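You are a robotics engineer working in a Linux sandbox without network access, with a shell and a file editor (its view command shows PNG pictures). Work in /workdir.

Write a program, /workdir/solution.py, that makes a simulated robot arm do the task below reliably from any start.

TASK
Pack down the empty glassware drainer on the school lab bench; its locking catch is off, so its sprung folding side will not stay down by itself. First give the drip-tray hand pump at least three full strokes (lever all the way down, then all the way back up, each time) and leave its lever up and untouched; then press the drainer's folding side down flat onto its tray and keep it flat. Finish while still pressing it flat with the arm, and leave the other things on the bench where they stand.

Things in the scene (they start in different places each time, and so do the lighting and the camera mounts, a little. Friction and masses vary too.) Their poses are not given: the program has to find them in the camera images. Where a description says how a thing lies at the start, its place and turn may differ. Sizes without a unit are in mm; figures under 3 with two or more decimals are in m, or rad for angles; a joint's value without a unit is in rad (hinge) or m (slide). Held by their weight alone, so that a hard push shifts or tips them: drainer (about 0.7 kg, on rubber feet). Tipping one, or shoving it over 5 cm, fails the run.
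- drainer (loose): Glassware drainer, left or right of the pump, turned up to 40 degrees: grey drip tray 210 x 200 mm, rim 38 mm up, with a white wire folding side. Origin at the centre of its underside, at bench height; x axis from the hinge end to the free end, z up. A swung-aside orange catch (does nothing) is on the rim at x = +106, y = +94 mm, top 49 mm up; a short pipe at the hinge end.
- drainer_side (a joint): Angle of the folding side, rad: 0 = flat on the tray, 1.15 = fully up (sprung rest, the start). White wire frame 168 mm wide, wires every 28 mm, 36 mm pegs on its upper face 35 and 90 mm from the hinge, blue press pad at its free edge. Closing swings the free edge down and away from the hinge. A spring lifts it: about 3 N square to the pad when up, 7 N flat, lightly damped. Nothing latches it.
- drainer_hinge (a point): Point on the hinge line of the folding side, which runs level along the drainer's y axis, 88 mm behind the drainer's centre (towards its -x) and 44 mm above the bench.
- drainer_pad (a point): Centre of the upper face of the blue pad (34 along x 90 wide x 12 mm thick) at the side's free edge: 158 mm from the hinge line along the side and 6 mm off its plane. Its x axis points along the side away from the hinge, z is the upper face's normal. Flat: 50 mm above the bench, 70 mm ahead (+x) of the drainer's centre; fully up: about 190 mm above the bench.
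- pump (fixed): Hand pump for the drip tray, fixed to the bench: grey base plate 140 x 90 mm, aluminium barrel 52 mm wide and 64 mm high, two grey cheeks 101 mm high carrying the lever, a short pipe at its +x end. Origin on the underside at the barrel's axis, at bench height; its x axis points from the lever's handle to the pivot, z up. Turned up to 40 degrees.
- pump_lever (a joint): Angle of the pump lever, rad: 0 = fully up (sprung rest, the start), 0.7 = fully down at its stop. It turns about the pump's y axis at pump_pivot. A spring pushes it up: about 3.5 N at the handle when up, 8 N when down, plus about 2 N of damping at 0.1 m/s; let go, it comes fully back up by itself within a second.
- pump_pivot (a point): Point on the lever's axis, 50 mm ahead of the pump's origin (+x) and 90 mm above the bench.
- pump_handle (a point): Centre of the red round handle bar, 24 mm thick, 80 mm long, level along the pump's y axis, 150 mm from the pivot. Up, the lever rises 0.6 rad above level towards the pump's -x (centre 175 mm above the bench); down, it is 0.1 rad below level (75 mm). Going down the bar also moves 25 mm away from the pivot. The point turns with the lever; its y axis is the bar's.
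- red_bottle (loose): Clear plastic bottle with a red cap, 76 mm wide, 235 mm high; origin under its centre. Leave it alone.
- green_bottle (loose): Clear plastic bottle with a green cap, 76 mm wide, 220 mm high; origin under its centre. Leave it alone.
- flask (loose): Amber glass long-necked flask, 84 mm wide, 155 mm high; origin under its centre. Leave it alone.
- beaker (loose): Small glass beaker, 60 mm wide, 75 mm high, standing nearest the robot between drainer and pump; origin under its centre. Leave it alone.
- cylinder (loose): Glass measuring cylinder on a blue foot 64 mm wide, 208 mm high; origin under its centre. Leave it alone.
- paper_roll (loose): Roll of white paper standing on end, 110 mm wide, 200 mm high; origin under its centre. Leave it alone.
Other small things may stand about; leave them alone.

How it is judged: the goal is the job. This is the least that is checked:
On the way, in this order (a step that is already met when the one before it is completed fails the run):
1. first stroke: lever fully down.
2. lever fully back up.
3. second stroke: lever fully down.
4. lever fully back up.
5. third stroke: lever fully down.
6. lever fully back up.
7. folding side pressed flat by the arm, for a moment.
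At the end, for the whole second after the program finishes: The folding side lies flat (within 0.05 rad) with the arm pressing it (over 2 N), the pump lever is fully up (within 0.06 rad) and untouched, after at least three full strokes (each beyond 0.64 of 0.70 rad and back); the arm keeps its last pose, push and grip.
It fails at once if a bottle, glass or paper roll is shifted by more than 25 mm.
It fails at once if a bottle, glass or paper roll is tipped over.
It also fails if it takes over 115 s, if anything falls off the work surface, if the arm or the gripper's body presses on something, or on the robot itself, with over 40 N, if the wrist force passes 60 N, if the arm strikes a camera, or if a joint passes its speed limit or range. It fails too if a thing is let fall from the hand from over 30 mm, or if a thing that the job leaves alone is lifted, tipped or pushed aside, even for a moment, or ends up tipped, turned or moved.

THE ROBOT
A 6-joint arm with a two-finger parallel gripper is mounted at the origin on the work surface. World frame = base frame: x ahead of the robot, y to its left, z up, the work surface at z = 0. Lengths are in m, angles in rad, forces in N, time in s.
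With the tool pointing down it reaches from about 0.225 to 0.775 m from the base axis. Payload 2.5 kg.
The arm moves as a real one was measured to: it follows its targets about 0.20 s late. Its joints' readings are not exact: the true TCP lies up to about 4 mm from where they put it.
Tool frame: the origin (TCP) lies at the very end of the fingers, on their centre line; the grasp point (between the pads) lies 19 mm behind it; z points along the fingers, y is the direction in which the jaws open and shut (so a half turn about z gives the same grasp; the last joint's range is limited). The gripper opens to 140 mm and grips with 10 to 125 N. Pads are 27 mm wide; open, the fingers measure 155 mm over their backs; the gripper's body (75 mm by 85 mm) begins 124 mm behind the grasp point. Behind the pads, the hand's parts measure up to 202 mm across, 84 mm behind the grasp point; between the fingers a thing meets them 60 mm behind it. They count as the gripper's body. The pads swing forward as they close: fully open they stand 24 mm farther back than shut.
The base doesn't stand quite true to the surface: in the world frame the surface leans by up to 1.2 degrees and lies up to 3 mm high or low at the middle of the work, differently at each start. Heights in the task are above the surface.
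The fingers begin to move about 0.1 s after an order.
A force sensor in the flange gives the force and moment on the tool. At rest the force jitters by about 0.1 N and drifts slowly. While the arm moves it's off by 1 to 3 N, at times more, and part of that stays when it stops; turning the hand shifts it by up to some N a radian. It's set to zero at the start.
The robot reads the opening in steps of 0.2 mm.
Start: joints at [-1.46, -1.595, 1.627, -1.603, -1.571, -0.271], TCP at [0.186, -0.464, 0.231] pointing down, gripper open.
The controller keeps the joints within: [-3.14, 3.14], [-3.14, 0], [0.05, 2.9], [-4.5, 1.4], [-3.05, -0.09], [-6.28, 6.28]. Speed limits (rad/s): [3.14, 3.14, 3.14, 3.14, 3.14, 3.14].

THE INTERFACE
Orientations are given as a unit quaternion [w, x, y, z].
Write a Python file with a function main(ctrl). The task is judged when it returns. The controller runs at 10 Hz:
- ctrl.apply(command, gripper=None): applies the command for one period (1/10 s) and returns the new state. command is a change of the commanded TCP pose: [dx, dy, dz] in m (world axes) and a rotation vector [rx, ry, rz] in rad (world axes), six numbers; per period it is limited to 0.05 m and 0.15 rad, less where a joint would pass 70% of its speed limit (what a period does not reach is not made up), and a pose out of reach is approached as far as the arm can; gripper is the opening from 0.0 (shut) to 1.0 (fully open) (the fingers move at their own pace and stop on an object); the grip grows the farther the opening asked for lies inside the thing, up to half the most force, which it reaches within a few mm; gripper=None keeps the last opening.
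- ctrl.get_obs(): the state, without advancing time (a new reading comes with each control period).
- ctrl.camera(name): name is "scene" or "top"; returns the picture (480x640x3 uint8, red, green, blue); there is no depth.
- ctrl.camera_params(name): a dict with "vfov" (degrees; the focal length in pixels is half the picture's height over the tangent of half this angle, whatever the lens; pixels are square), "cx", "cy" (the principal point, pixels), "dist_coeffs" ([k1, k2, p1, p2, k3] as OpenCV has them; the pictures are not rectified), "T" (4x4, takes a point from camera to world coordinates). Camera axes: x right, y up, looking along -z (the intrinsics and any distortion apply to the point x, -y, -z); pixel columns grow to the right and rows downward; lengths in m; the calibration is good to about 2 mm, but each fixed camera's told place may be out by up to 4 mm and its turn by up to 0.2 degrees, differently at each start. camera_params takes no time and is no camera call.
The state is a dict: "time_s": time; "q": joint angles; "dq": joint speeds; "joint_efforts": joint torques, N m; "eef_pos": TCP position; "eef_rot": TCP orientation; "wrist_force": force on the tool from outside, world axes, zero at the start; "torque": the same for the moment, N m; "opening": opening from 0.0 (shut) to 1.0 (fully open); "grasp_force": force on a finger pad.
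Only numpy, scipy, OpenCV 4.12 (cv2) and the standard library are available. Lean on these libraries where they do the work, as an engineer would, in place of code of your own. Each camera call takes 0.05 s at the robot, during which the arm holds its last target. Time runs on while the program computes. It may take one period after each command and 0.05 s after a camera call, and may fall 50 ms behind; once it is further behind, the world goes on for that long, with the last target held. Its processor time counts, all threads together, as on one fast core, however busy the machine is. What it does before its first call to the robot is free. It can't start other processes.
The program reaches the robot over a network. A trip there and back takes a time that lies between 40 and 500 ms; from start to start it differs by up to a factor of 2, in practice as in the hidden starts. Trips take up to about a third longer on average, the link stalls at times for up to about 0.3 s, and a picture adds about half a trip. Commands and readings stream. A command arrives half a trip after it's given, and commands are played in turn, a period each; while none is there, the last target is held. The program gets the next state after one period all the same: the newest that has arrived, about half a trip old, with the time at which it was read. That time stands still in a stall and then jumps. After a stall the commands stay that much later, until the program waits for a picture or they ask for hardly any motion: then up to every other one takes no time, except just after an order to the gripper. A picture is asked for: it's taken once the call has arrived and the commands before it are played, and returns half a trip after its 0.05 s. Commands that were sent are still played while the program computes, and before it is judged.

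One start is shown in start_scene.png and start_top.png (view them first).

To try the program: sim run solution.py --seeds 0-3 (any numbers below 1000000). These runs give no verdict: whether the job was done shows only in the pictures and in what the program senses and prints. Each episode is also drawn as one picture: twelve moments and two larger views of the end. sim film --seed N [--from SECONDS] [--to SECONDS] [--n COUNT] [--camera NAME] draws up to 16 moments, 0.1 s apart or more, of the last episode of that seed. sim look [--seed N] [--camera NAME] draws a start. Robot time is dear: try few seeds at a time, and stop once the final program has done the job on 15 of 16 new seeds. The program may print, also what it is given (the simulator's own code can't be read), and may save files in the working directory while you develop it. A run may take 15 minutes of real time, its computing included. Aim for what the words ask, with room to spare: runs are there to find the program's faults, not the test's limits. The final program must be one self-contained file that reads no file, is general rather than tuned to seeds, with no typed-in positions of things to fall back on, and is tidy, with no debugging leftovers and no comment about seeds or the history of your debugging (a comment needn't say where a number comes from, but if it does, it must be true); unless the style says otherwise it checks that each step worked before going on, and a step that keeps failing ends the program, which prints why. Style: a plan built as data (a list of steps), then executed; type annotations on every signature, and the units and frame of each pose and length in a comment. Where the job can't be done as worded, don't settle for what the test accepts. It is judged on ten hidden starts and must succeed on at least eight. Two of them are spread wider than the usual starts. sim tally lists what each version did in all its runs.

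View /workdir/start_scene.png

View /workdir/start_top.png

```bash
cd /workdir; ls -la; sim --help; sim run --help; sim look --help; sim film --help; nproc; python3 -V
```

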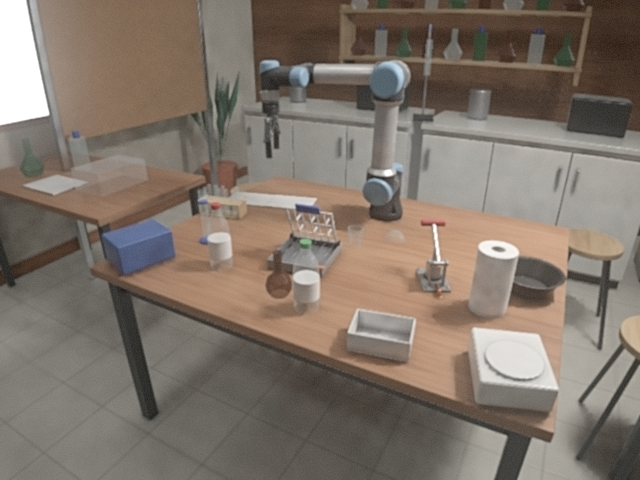

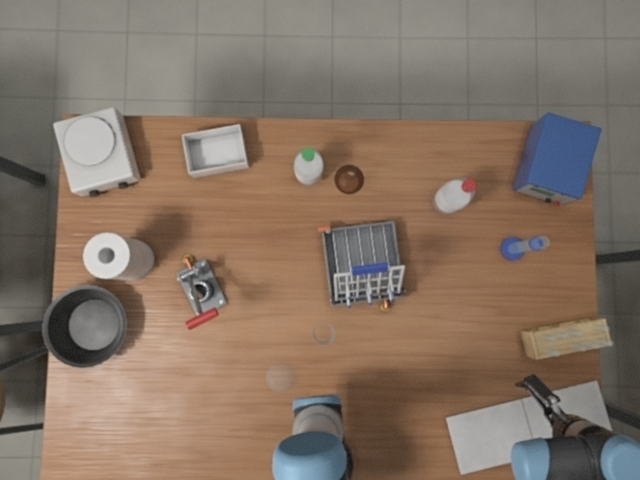

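```text
total 784
drwxr-xr-x  3 agent agent   4096 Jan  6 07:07 .
drwxr-xr-x 23 root  root    4096 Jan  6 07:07 ..
drwxr-xr-x  2 agent agent   4096 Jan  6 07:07 pics
-rw-r--r--  1 agent agent 419363 Jan  1  1970 start_scene.png
-rw-r--r--  1 agent agent 368288 Jan  1  1970 start_top.png
usage: sim [-h] {run,look,film,tally} ...

positional arguments:
  {run,look,film,tally}

options:
  -h, --help            show this help message and exit
usage: sim run [-h] [--seeds SEEDS] [--film] program

positional arguments:
  program

options:
  -h, --help     show this help message and exit
  --seeds SEEDS
  --film
usage: sim look [-h] [--seed SEED] [--camera CAMERA]

options:
  -h, --help       show this help message and exit
  --seed SEED
  --camera CAMERA
usage: sim film [-h] [--seed SEED] [--from START] [--to STOP] [--n N]
                [--camera CAMERA]

options:
  -h, --help       show this help message and exit
  --seed SEED
  --from START
  --to STOP
  --n N
  --camera CAMERA
4
Python 3.13.15
```

```bash
cd /workdir; sim look --seed 1; sim look --seed 1 --camera top; ls -la pics; sim tally; python3 -c "import cv2,scipy,numpy;print(cv2.__version__,scipy.__version__,numpy.__version__)"; python3 -c "import matplotlib"
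```

```bash
cd /workdir; mkdir -p data; cat > grab.py <<'E'
import numpy as np, pickle, time
def main(ctrl):
    o=ctrl.get_obs(); print(o)
    d={}
    for n in ("top","scene"):
        d[n+"_p"]=ctrl.camera_params(n); print(d[n+"_p"])
        d[n]=[ctrl.camera(n) for _ in range(3)]
    print(ctrl.get_obs()["time_s"])
    pickle.dump(d,open("data/g_%d.pkl"%time.time_ns(),"wb"))
E
time sim run grab.py --seeds 0-1; ls data
```

```text
picture: /workdir/pics/look_1.png
picture: /workdir/pics/look_2.png
total 780
drwxr-xr-x 2 agent agent   4096 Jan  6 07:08 .
drwxr-xr-x 3 agent agent   4096 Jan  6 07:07 ..
-rw-r--r-- 1 agent agent 423414 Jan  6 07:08 look_1.png
-rw-r--r-- 1 agent agent 361394 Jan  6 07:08 look_2.png
no runs yet
4.12.0 1.16.1 2.3.5
Traceback (most recent call last):
  File "<string>", line 1, in <module>
    import matplotlib
ModuleNotFoundError: No module named 'matplotlib'
```

```text
seed 0: ran (4.13 s)
  peaks (forces smoothed over 0.04 s; joint_speed as a share of its limit): {'wrist_N': 0.03, 'joint_speed': 0.0}
  printed:
    {'time_s': 0.0, 'q': array([-1.460328, -1.594512,  1.627248, -1.603488, -1.5708  , -0.271368]), 'dq': array([ 2.73385673e-04, -2.35196430e-04, -8.33674872e-04, -2.38943975e-04,
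           -5.00199087e-04,  4.33295592e-05]), 'joint_efforts': array([-1.89400914e-01, -2.22927904e+01, -2.37246038e+01, -2.65169142e+00,
           -8.93118121e-03,  1.60813552e-03]), 'eef_pos': array([ 0.18628601, -0.46398785,  0.23117984]), 'eef_rot': array([-1.56905334e-05,  8.28439851e-01, -5.60078041e-01, -1.57605983e-05]), 'wrist_force': array([0., 0., 0.]), 'torque': array([-4.91877605e-05, -6.92087504e-04,  4.18650929e-04]), 'grasp_force': 0.0, 'opening': 1.0006857142857142}
    {'vfov': 48.25553958469007, 'cx': 320.6069059588556, 'cy': 239.02816082810077, 'dist_coeffs': array([0.04478435, 0.        , 0.        , 0.        , 0.        ]), 'T': array([[-5.92474639e-03,  9.94866175e-01, -1.01025697e-01,
             4.55321930e-01],
           [-9.99937256e-01, -6.85464122e-03, -8.85988477e-03,
            -2.51315319e-04],
           [-9.50689458e-03,  1.00966866e-01,  9.94844365e-01,
             1.48412831e+00],
           [ 0.00000000e+00,  0.00000000e+00,  0.00000000e+00,
             1.00000000e+00]])}
    {'vfov': 56.92923550859371, 'cx': 323.5595545778136, 'cy': 237.46917922352637, 'dist_coeffs': array([-0.08497804,  0.        ,  0.        ,  0.        ,  0.        ]), 'T': array([[-0.46623403, -0.38995732,  0.79407753,  1.70791669],
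           [ 0.88449791, -0.22273452,  0.40994242,  0.61063204],
           [ 0.01700843,  0.89348902,  0.44876284,  0.76467193],
           [ 0.        ,  0.        ,  0.        ,  1.        ]])}
    2.6833
seed 1: ran (5.11 s)
  peaks (forces smoothed over 0.04 s; joint_speed as a share of its limit): {'wrist_N': 0.03, 'joint_speed': 0.0}
  printed:
    {'time_s': 0.0, 'q': array([-1.460292, -1.594488,  1.6272  , -1.603524, -1.570788, -0.271284]), 'dq': array([ 4.61725724e-05,  2.23594543e-04, -2.44276931e-04, -3.14993882e-04,
            1.35402668e-03,  4.69375664e-04]), 'joint_efforts': array([ 3.79519687e-01, -2.27412493e+01, -2.36923991e+01, -2.63076098e+00,
            2.90620280e-02,  3.87296619e-03]), 'eef_pos': array([ 0.18631024, -0.46401163,  0.23119548]), 'eef_rot': array([ 3.27035595e-06,  8.28426409e-01, -5.60097924e-01,  8.24930239e-06]), 'wrist_force': array([0., 0., 0.]), 'torque': array([0.00802169, 0.00534748, 0.00302266]), 'grasp_force': 0.0, 'opening': 1.0006857142857142}
    {'vfov': 48.25553958469007, 'cx': 320.6069059588556, 'cy': 239.02816082810077, 'dist_coeffs': array([0.04478435, 0.        , 0.        , 0.        , 0.        ]), 'T': array([[-2.01804250e-02,  9.95507061e-01, -9.25118450e-02,
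             4.64715183e-01],
           [-9.99796007e-01, -2.01709821e-02,  1.03719902e-03,
             2.77387875e-02],
           [-8.33515823e-04,  9.25139043e-02,  9.95711044e-01,
             1.50631502e+00],
           [ 0.00000000e+00,  0.00000000e+00,  0.00000000e+00,
             1.00000000e+00]])}
    {'vfov': 56.92923550859371, 'cx': 323.5595545778136, 'cy': 237.46917922352637, 'dist_coeffs': array([-0.08497804,  0.        ,  0.        ,  0.        ,  0.        ]), 'T': array([[-0.44672539, -0.36698916,  0.81593835,  1.72131626],
           [ 0.89456224, -0.19745043,  0.4009635 ,  0.59788938],
           [ 0.01395812,  0.90902821,  0.41650076,  0.69987722],
           [ 0.        ,  0.        ,  0.        ,  1.        ]])}
    3.5917
2 run
g_1799219304604354654.pkl
g_1799219305207126836.pkl

real	0m8.674s
user	0m0.038s
sys	0m0.004s
```

```bash
cd /workdir; sed -i 's/; print(o)//; s/; print(d\[n+"_p"\])//; s/range(3)/range(2)/' grab.py; sim run grab.py --seeds 2-13 | grep -c ran; cat > mont.py <<'E'
import glob,pickle,cv2,numpy as np
fs=sorted(glob.glob('data/g_*.pkl'))
D=[pickle.load(open(f,'rb')) for f in fs]
for n in('top','scene'):
    ims=[d[n][0][(100 if n=='top' else 130):(420 if n=='top' else 400),80:560,::-1] for d in D[:12]]
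    cv2.imwrite(f'm_{n}.png',np.vstack([np.hstack(ims[i:i+3]) for i in range(0,12,3)]))
d=D[0]
print(np.std(d['top'][0].astype(float)-d['top'][1])/1.414)
a=cv2.resize(np.mean(d['top'],0).astype(np.uint8)[200:350,160:430,::-1],None,fx=5,fy=5,interpolation=cv2.INTER_CUBIC)
b=cv2.resize(np.mean(d['scene'],0).astype(np.uint8)[180:320,230:500,::-1],None,fx=5,fy=5,interpolation=cv2.INTER_CUBIC)
cv2.imwrite('z.png',np.vstack([a,b]))
E
python3 mont.py
```

View /workdir/m_top.png

View /workdir/m_scene.png

View /workdir/z.png

```text
12
1.310140681719054
```

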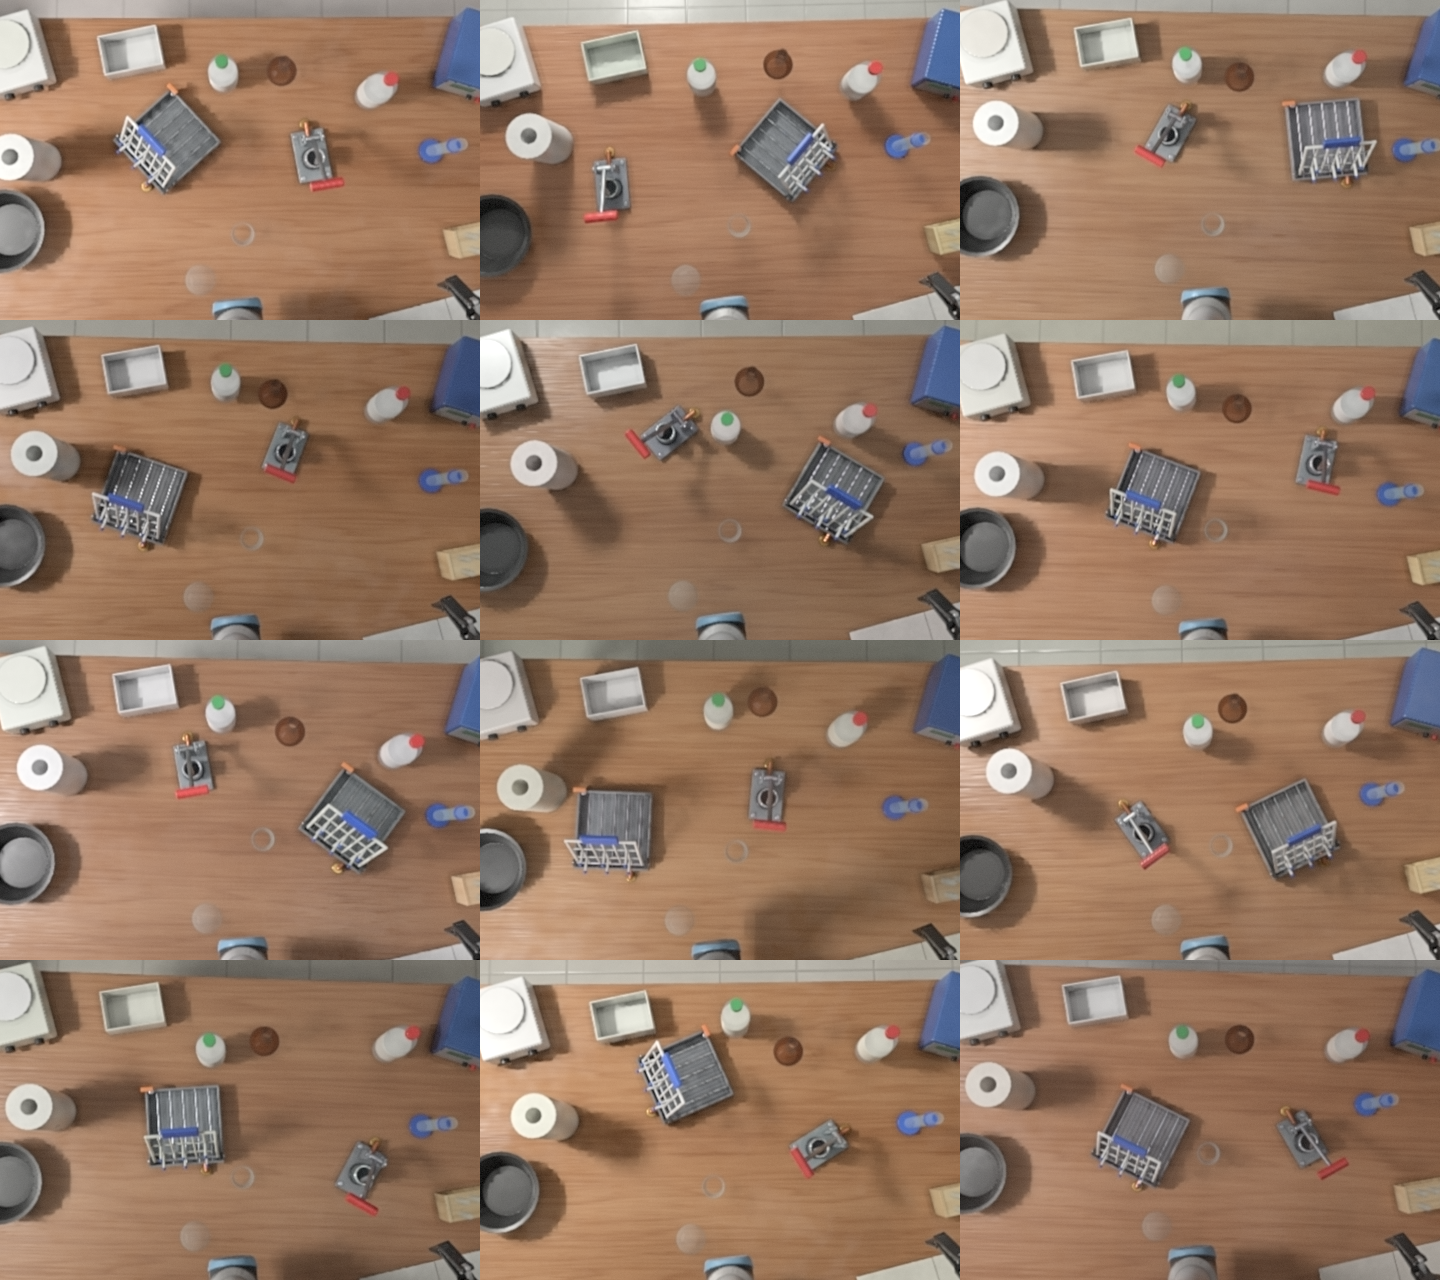

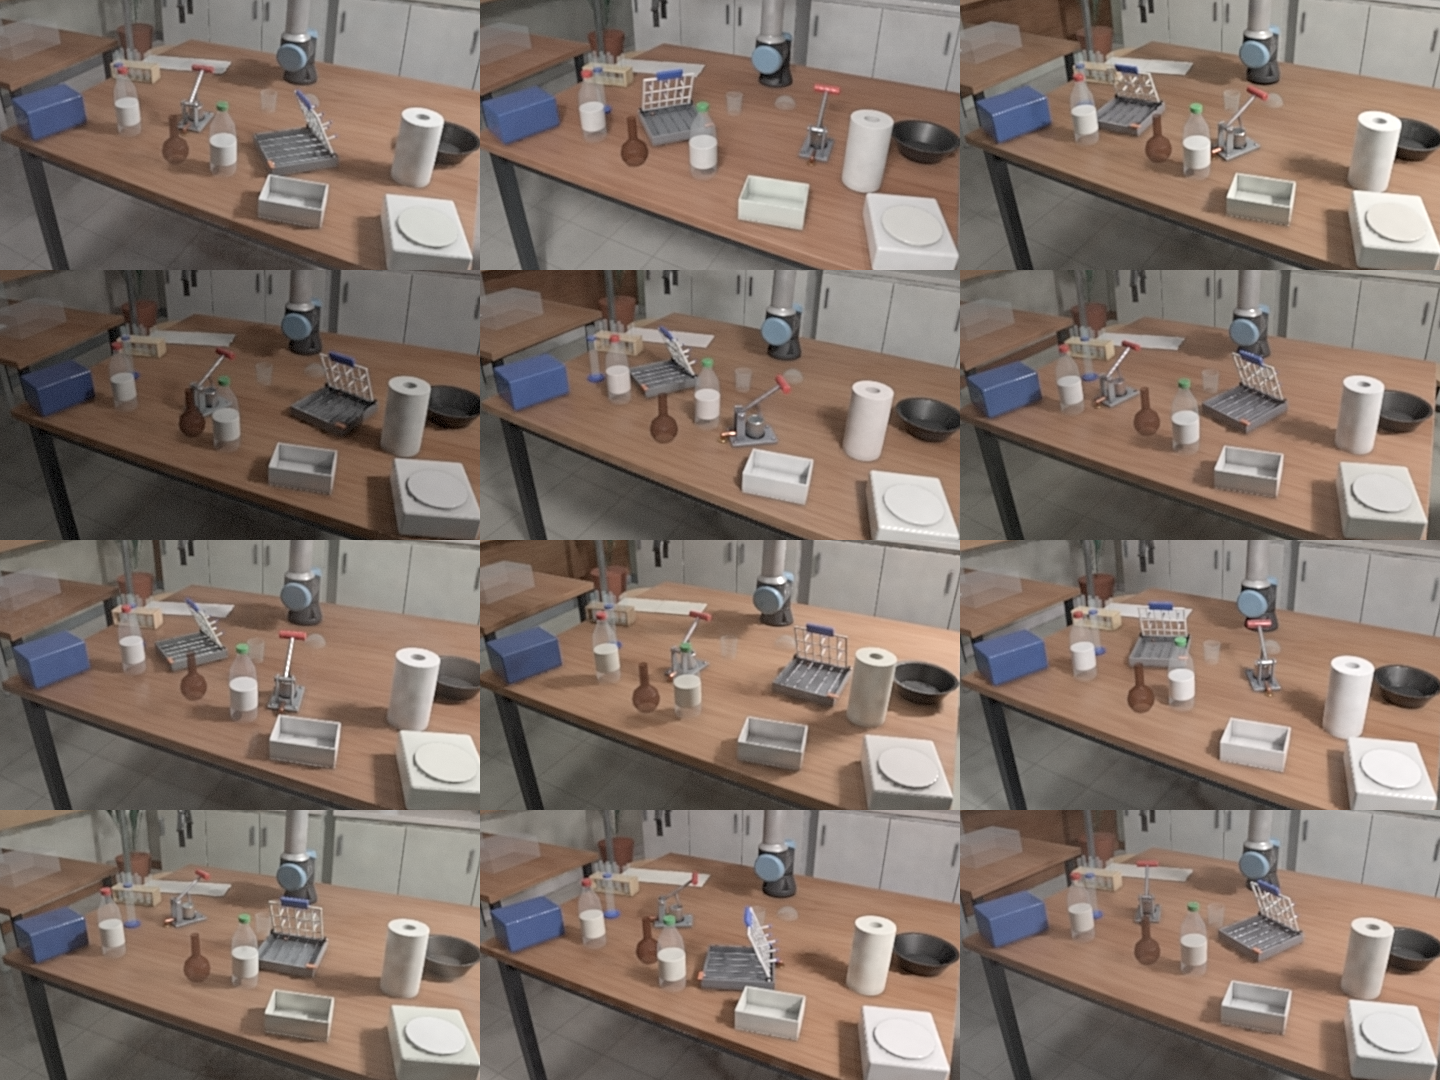

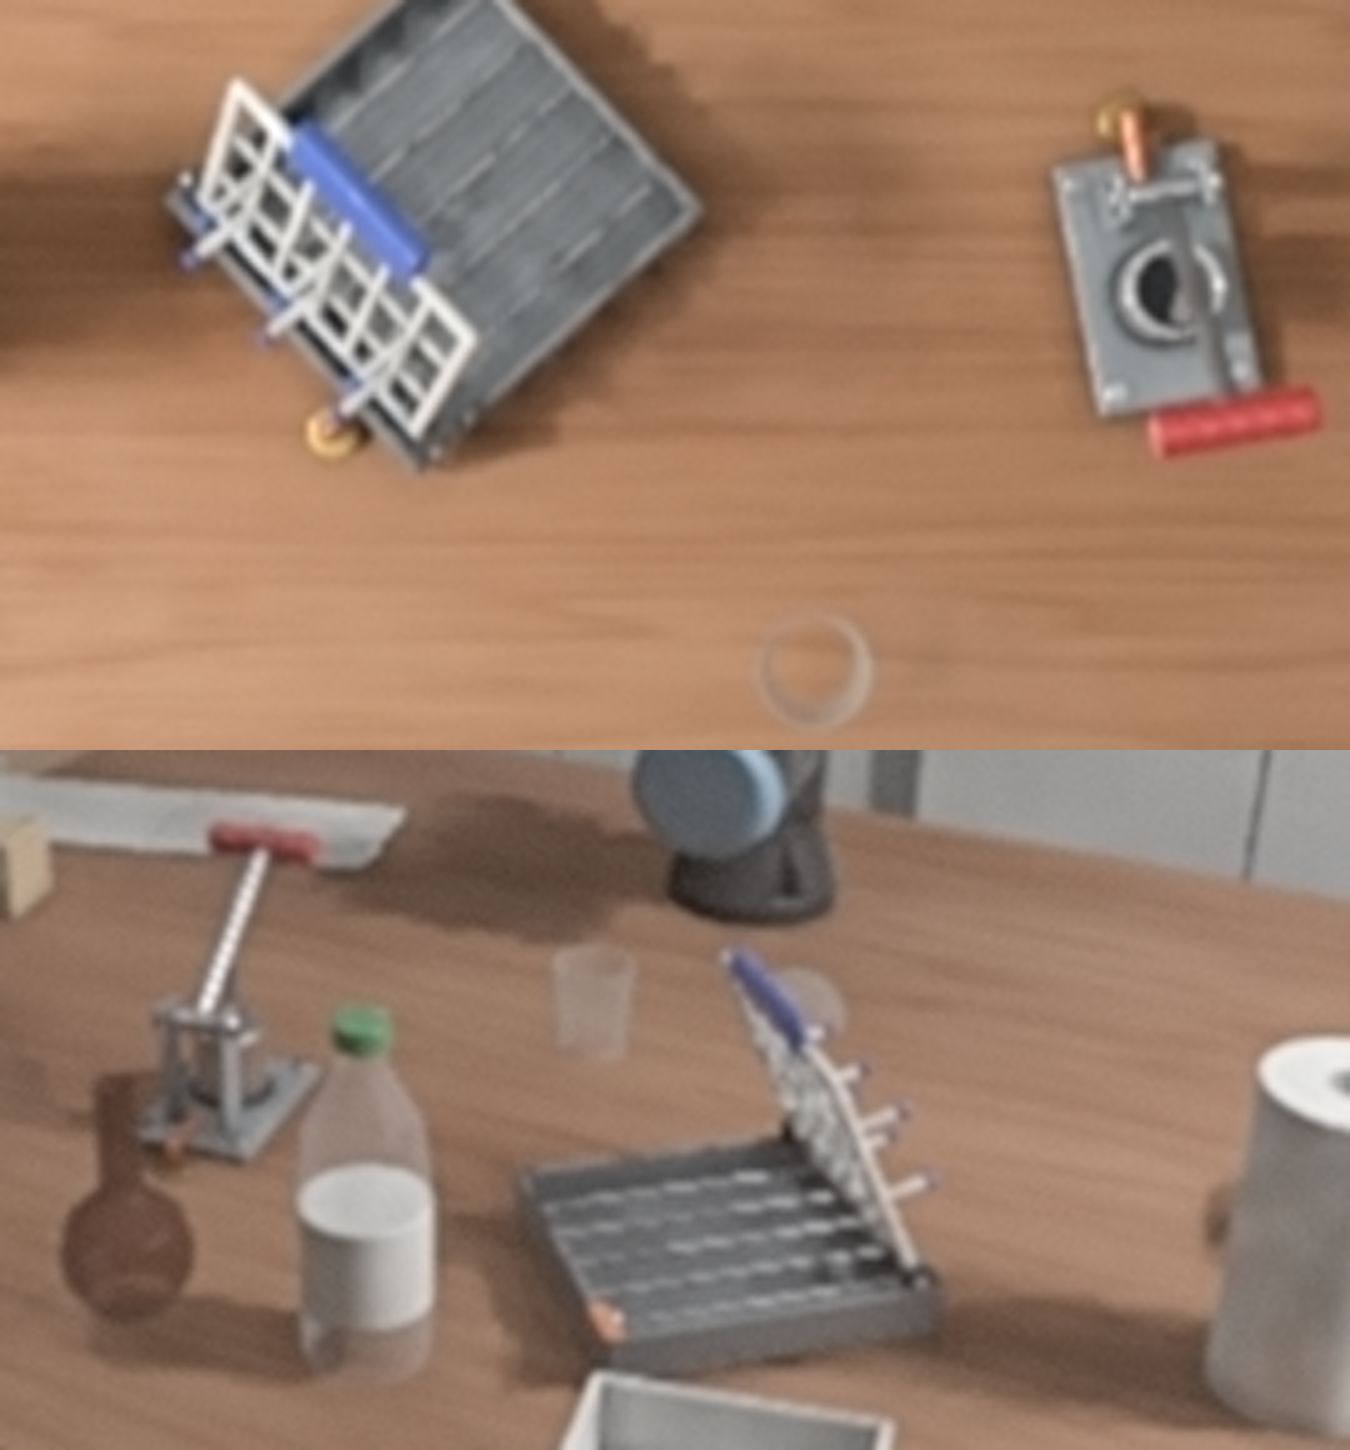

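```bash
cd /workdir; cat > m2.py <<'E'
import glob,pickle,cv2,numpy as np
fs=sorted(glob.glob('data/g_*.pkl'))
D=[pickle.load(open(f,'rb')) for f in fs]
def ch(im):
    im=im.astype(np.float32); r,g,b=im[...,0],im[...,1],im[...,2]; s=r+g+b+30
    return (r-2*g+b)/s, (b-np.maximum(r,g))/s
rows=[]
for i in (3,4,10):
  row=[]
  for n in ('top','scene'):
    a,b=ch(np.mean(D[i][n],0))
    row.append(np.dstack([b*800,0*a+(a>0.16)*80+(b>0.09)*80,a*600]).clip(0,255).astype(np.uint8)[60:420])
  rows.append(np.hstack(row))
cv2.imwrite('z.png',np.vstack(rows))
E
python3 m2.py
```

View /workdir/z.png

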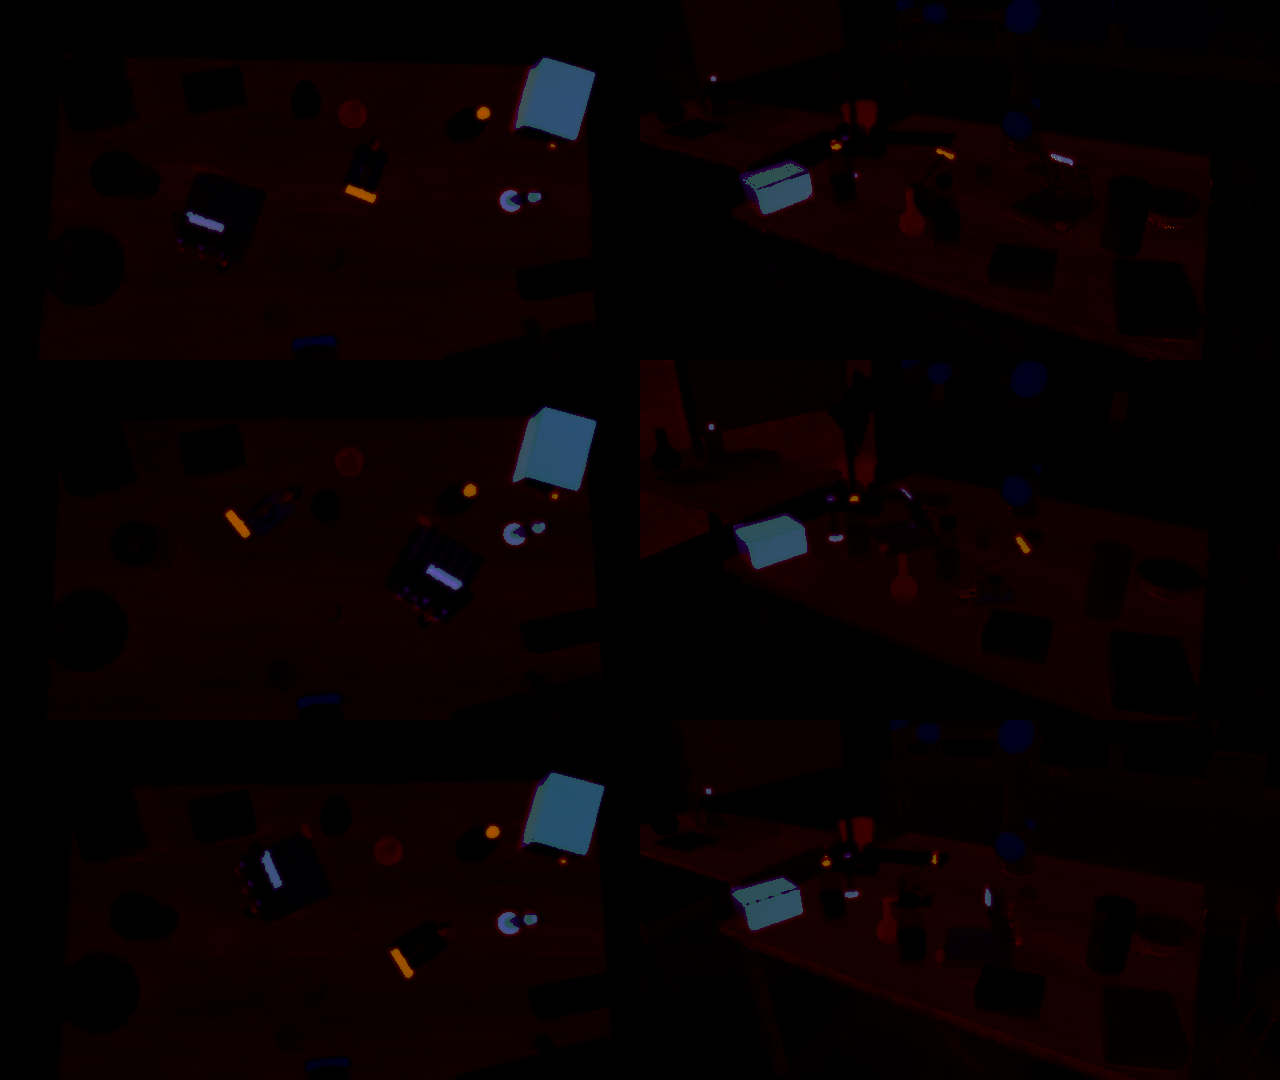

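```bash
cd /workdir; cat > vis.py <<'E'
from __future__ import annotations
import math
from dataclasses import dataclass
from typing import Any, Callable
import cv2
import numpy as np
from scipy.optimize import least_squares
from scipy.spatial.transform import Rotation

Array = np.ndarray

class Camera:
    def __init__(self, params):
        focal = 240.0 / math.tan(math.radians(params["vfov"]) / 2)
        self.matrix = np.array([[focal, 0, params["cx"]], [0, focal, params["cy"]], [0, 0, 1]])
        self.distortion = np.asarray(params["dist_coeffs"], float)
        pose = np.asarray(params["T"], float)
        self.axes = pose[:3, :3] * [1, -1, -1]
        self.place = pose[:3, 3]
    def project(self, points):
        local = (np.atleast_2d(points) - self.place) @ self.axes
        return cv2.projectPoints(local, np.zeros(3), np.zeros(3), self.matrix, self.distortion)[0][:, 0]
    def at_height(self, pixel, z):
        x, y = cv2.undistortPoints(np.array([[pixel]], float), self.matrix, self.distortion)[0, 0]
        ray = self.axes @ [x, y, 1.0]
        return self.place + ray * (z - self.place[2]) / ray[2]

def redness(im):
    r,g,b=np.moveaxis(im.astype(np.float32),2,0); return (r-2*g+b)/(r+g+b+30)
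def blueness(im):
    r,g,b=np.moveaxis(im.astype(np.float32),2,0); return (b-np.maximum(r,g))/(r+g+b+30)

def shape(m):
    c=np.array([m['m10'],m['m01']])/m['m00']
    cov=np.array([[m['mu20'],m['mu11']],[m['mu11'],m['mu02']]])/m['m00']
    w,v=np.linalg.eigh(cov)
    return np.r_[c, ((v*np.sqrt(12*w.clip(0)))@v.T)[[0,0,1],[0,1,1]]]
def blobs(ch,thr):
    n,lab,st,_=cv2.connectedComponentsWithStats((ch>thr).astype(np.uint8))
    out=[]
    for i in range(1,n):
        if 20<=st[i,4]<=900: out.append(shape(cv2.moments((lab==i).astype(np.uint8),True)))
    return out
a=np.linspace(0,2*np.pi,16,endpoint=False)
BAR=np.array([[.012*np.cos(t),y,.012*np.sin(t)] for t in a for y in(-.04,.04)])
PAD=Rotation.from_euler('y',-1.15).apply([[x,y,z] for x in(-.017,.017) for y in(-.045,.045) for z in(-.012,0)])
def sil(cam,pts,p):
    px=cam.project(Rotation.from_euler('z',p[3]).apply(pts)+p[:3])
    c=px.mean(0); px=px-c
    from scipy.spatial import ConvexHull
    s=shape(cv2.moments(px[ConvexHull(px).vertices].astype(np.float32)))
    s[:2]+=c; return s
if __name__=='__main__':
  import glob,pickle
  np.set_printoptions(precision=1,suppress=True,linewidth=200)
  for k,f in enumerate(sorted(glob.glob('data/g_*.pkl'))):
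    d=pickle.load(open(f,'rb')); T=Camera(d['top_p']);S=Camera(d['scene_p'])
    for nm,pts,z,fn,thr in(('bar',BAR,.1747,redness,.17),('pad',PAD,.1907,blueness,.09)):
        res=[]
        for b in blobs(fn(np.mean(d['top'],0)),thr):
            p=T.at_height(b[:2],z); 
            r=least_squares(lambda v:sil(T,pts,[v[0],v[1],z,v[2]])-b,[p[0],p[1],math.atan2(p[1],p[0])],diff_step=None,x_scale=[.002,.002,.05],jac=lambda v:np.array([(sil(T,pts,np.insert(v+e,2,z))-sil(T,pts,np.insert(v-e,2,z)))/2e-4 for e in np.eye(3)*1e-4]).T,max_nfev=15)
            res.append((np.linalg.norm(r.fun),r.x,r.fun,b))
        res.sort(key=lambda t:t[0]); e,v,fun,b=res[0]
        p=np.insert(v,2,z); s=sil(S,pts,p)
        sb=min(blobs(fn(np.mean(d['scene'],0)),thr*.8),key=lambda b:np.linalg.norm(b[:2]-s[:2]))
        r=least_squares(lambda w:np.r_[sil(T,pts,np.r_[w,v[2]])[:2]-b[:2],sil(S,pts,np.r_[w,v[2]])[:2]-sb[:2]],p[:3],diff_step=1e-3)
        print(k,nm,p[:3]*1000,'yaw %.0f rel %.0f'%(np.degrees(v[2]),np.degrees(v[2]-math.atan2(p[1],p[0]))),'err %.1f next %.1f'%(e,res[1][0]),fun[2:],'scene',s-sb,'stereo',(r.x-p[:3])*1000)
E
python3 vis.py
```

```text
0 bar [ 477.7 -197.7  174.7] yaw 10 rel 33 err 2.6 next 18.3 [ 2.4 -0.7  0.8] scene [-1.6  1.7  3.8  0.   2.9] stereo [-0.9  2.3  7. ]
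0 pad [583.3 233.6 190.7] yaw -48 rel -69 err 1.4 next 14.1 [0.9 0.4 1. ] scene [-1.   5.4  3.7  1.3  6.6] stereo [-2.2 -1.5 16.2]
1 bar [403.1 323.7 174.7] yaw 5 rel -34 err 1.5 next 18.5 [ 1.1 -0.   1. ] scene [ 2.3 -0.4  0.5  0.1 -0.2] stereo [ 0.7 -2.4 -1. ]
1 pad [ 552.1 -172.4  190.7] yaw 47 rel 64 err 5.2 next 14.1 [ 3.5 -0.5  3.8] scene [ 2.8 -1.2  3.   0.1  1.9] stereo [ 2.  -3.4 -5. ]
2 bar [521.4 163.9 174.7] yaw -28 rel -46 err 3.0 next 18.6 [2.2 0.7 1.8] scene [-0.7 -1.4  2.2  0.3  1.8] stereo [-0.   1.3 -4.6]
2 pad [ 559.3 -307.4  190.7] yaw 7 rel 36 err 4.0 next 13.8 [ 3.5 -0.6  2. ] scene [-0.9 -1.1  5.2  0.5  3.8] stereo [-0.3 -0.  -3.8]
3 bar [555.2 -86.5 174.7] yaw -21 rel -12 err 2.9 next 18.4 [2.2 0.6 1.7] scene [-2.4 -1.9  1.4  0.4  2. ] stereo [-1.   2.1 -6.4]
3 pad [473.1 296.2 190.7] yaw -19 rel -51 err 1.4 next 14.8 [ 0.8 -0.1  1.1] scene [-0.8  1.2  4.6  1.3  4.6] stereo [-0.4  0.3  3.6]
4 bar [618.7 220.  174.7] yaw 129 rel 109 err 3.0 next 19.6 [1.8 1.  2.3] scene [0.5 1.  1.3 0.2 1.8] stereo [-0.1 -1.   2.8]
4 pad [ 474.6 -279.   190.7] yaw -32 rel -2 err 2.5 next 14.3 [1.9 0.5 1.5] scene [ 1.2 -0.4  3.8  1.6  4.7] stereo [ 0.7 -1.7 -2.4]
5 bar [ 526.1 -273.6  174.7] yaw -13 rel 14 err 3.1 next 18.8 [2.7 0.8 1.2] scene [-0.4  1.   3.2  0.   2.4] stereo [-0.4  0.9  3.9]
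5 pad [483.6 173.3 190.7] yaw -21 rel -40 err 2.2 next 14.3 [1.7 0.5 1.2] scene [-0.2  3.6  2.6 -0.3  3.4] stereo [-0.4 -0.9 11.9]
6 bar [547.8 152.3 174.7] yaw 12 rel -3 err 2.5 next 18.3 [ 2.2 -0.5  1.1] scene [-1.5  1.7  1.9  0.3  1.8] stereo [-1.3  1.2  5.1]
6 pad [ 472.8 -250.6  190.7] yaw -35 rel -7 err 1.1 next 14.2 [0.8 0.4 0.7] scene [-2.4 -0.9  5.5  2.5  5.7] stereo [-1.4  1.7 -3. ]
7 bar [ 483.1 -110.9  174.7] yaw -5 rel 8 err 3.8 next 18.9 [3.2 0.2 1.9] scene [-0.1  0.1  3.3  0.4  3.1] stereo [-0.1  0.   0.3]
7 pad [438.1 304.3 190.7] yaw -2 rel -37 err 2.3 next 15.4 [2.  0.3 1.1] scene [-0.1  1.8  8.7  0.6  7.2] stereo [ 0.1 -0.9  6. ]
8 bar [407.6 136.1 174.7] yaw 37 rel 19 err 5.2 next 19.1 [ 3.7 -0.1  3.7] scene [ 6.5 -0.7 13.3 -2.7 -2.3] stereo [ 2.6 -6.8 -2.5]
8 pad [ 446.4 -230.6  190.7] yaw 24 rel 52 err 4.0 next 13.8 [ 3.  -1.1  2.4] scene [-1.9  0.7  3.4 -0.1  2.7] stereo [-1.   2.4  3.6]
9 bar [ 337.4 -292.5  174.7] yaw -28 rel 12 err 2.6 next 18.0 [2.  0.9 1.4] scene [-0.8 -0.5  2.7  0.1  2.1] stereo [-0.8  0.3 -1.8]
9 pad [496.1 156.  190.7] yaw 5 rel -12 err 2.6 next 14.3 [1.9 0.1 1.8] scene [-0.6  0.8  4.   0.2  4.6] stereo [-0.3  0.5  2.6]
10 bar [ 424.1 -164.2  174.7] yaw -58 rel -37 err 3.2 next 18.6 [2.  0.6 2.4] scene [ 1.3 -1.   2.1  0.3  4. ] stereo [ 0.5 -2.  -4.4]
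10 pad [657.8 152.6 190.7] yaw 111 rel 98 err 1.6 next 14.5 [1.1 0.2 1.1] scene [ 1.1 -0.2  1.6 -5.3  5.3] stereo [ 0.7 -1.1 -0.7]
11 bar [ 405.7 -322.9  174.7] yaw 32 rel 70 err 2.8 next 18.3 [ 2.  -0.8  1.7] scene [-0.8 -0.3  3.2 -0.2  2.6] stereo [-0.6  0.5 -1. ]
11 pad [443.9 184.1 190.7] yaw -26 rel -48 err 3.0 next 14.5 [2.2 0.9 1.8] scene [-0.8  2.7  3.6  0.6  4.5] stereo [-0.1 -0.1  9.1]
12 bar [657.4 235.  174.7] yaw 116 rel 96 err 3.1 next 18.6 [1.7 0.9 2.4] scene [-0.3  0.7  1.1  0.3  2.3] stereo [-0.4  0.1  2.1]
12 pad [ 444.5 -198.2  190.7] yaw -44 rel -20 err 2.1 next 14.4 [1.5 0.3 1.4] scene [219.9  57.7   2.7   6.    7.8] stereo [ 140.9 -167.9  109. ]
13 bar [512.2 289.1 174.7] yaw -41 rel -71 err 3.1 next 18.9 [2.1 1.  2.1] scene [-0.6 -2.5  1.6  0.4  1.7] stereo [ 0.3  1.9 -7.9]
13 pad [ 461.9 -243.5  190.7] yaw -36 rel -8 err 2.7 next 14.4 [ 2.  -0.   1.9] scene [-0.5 -0.6  4.3  2.3  4.6] stereo [-0.3 -0.  -2.2]
```

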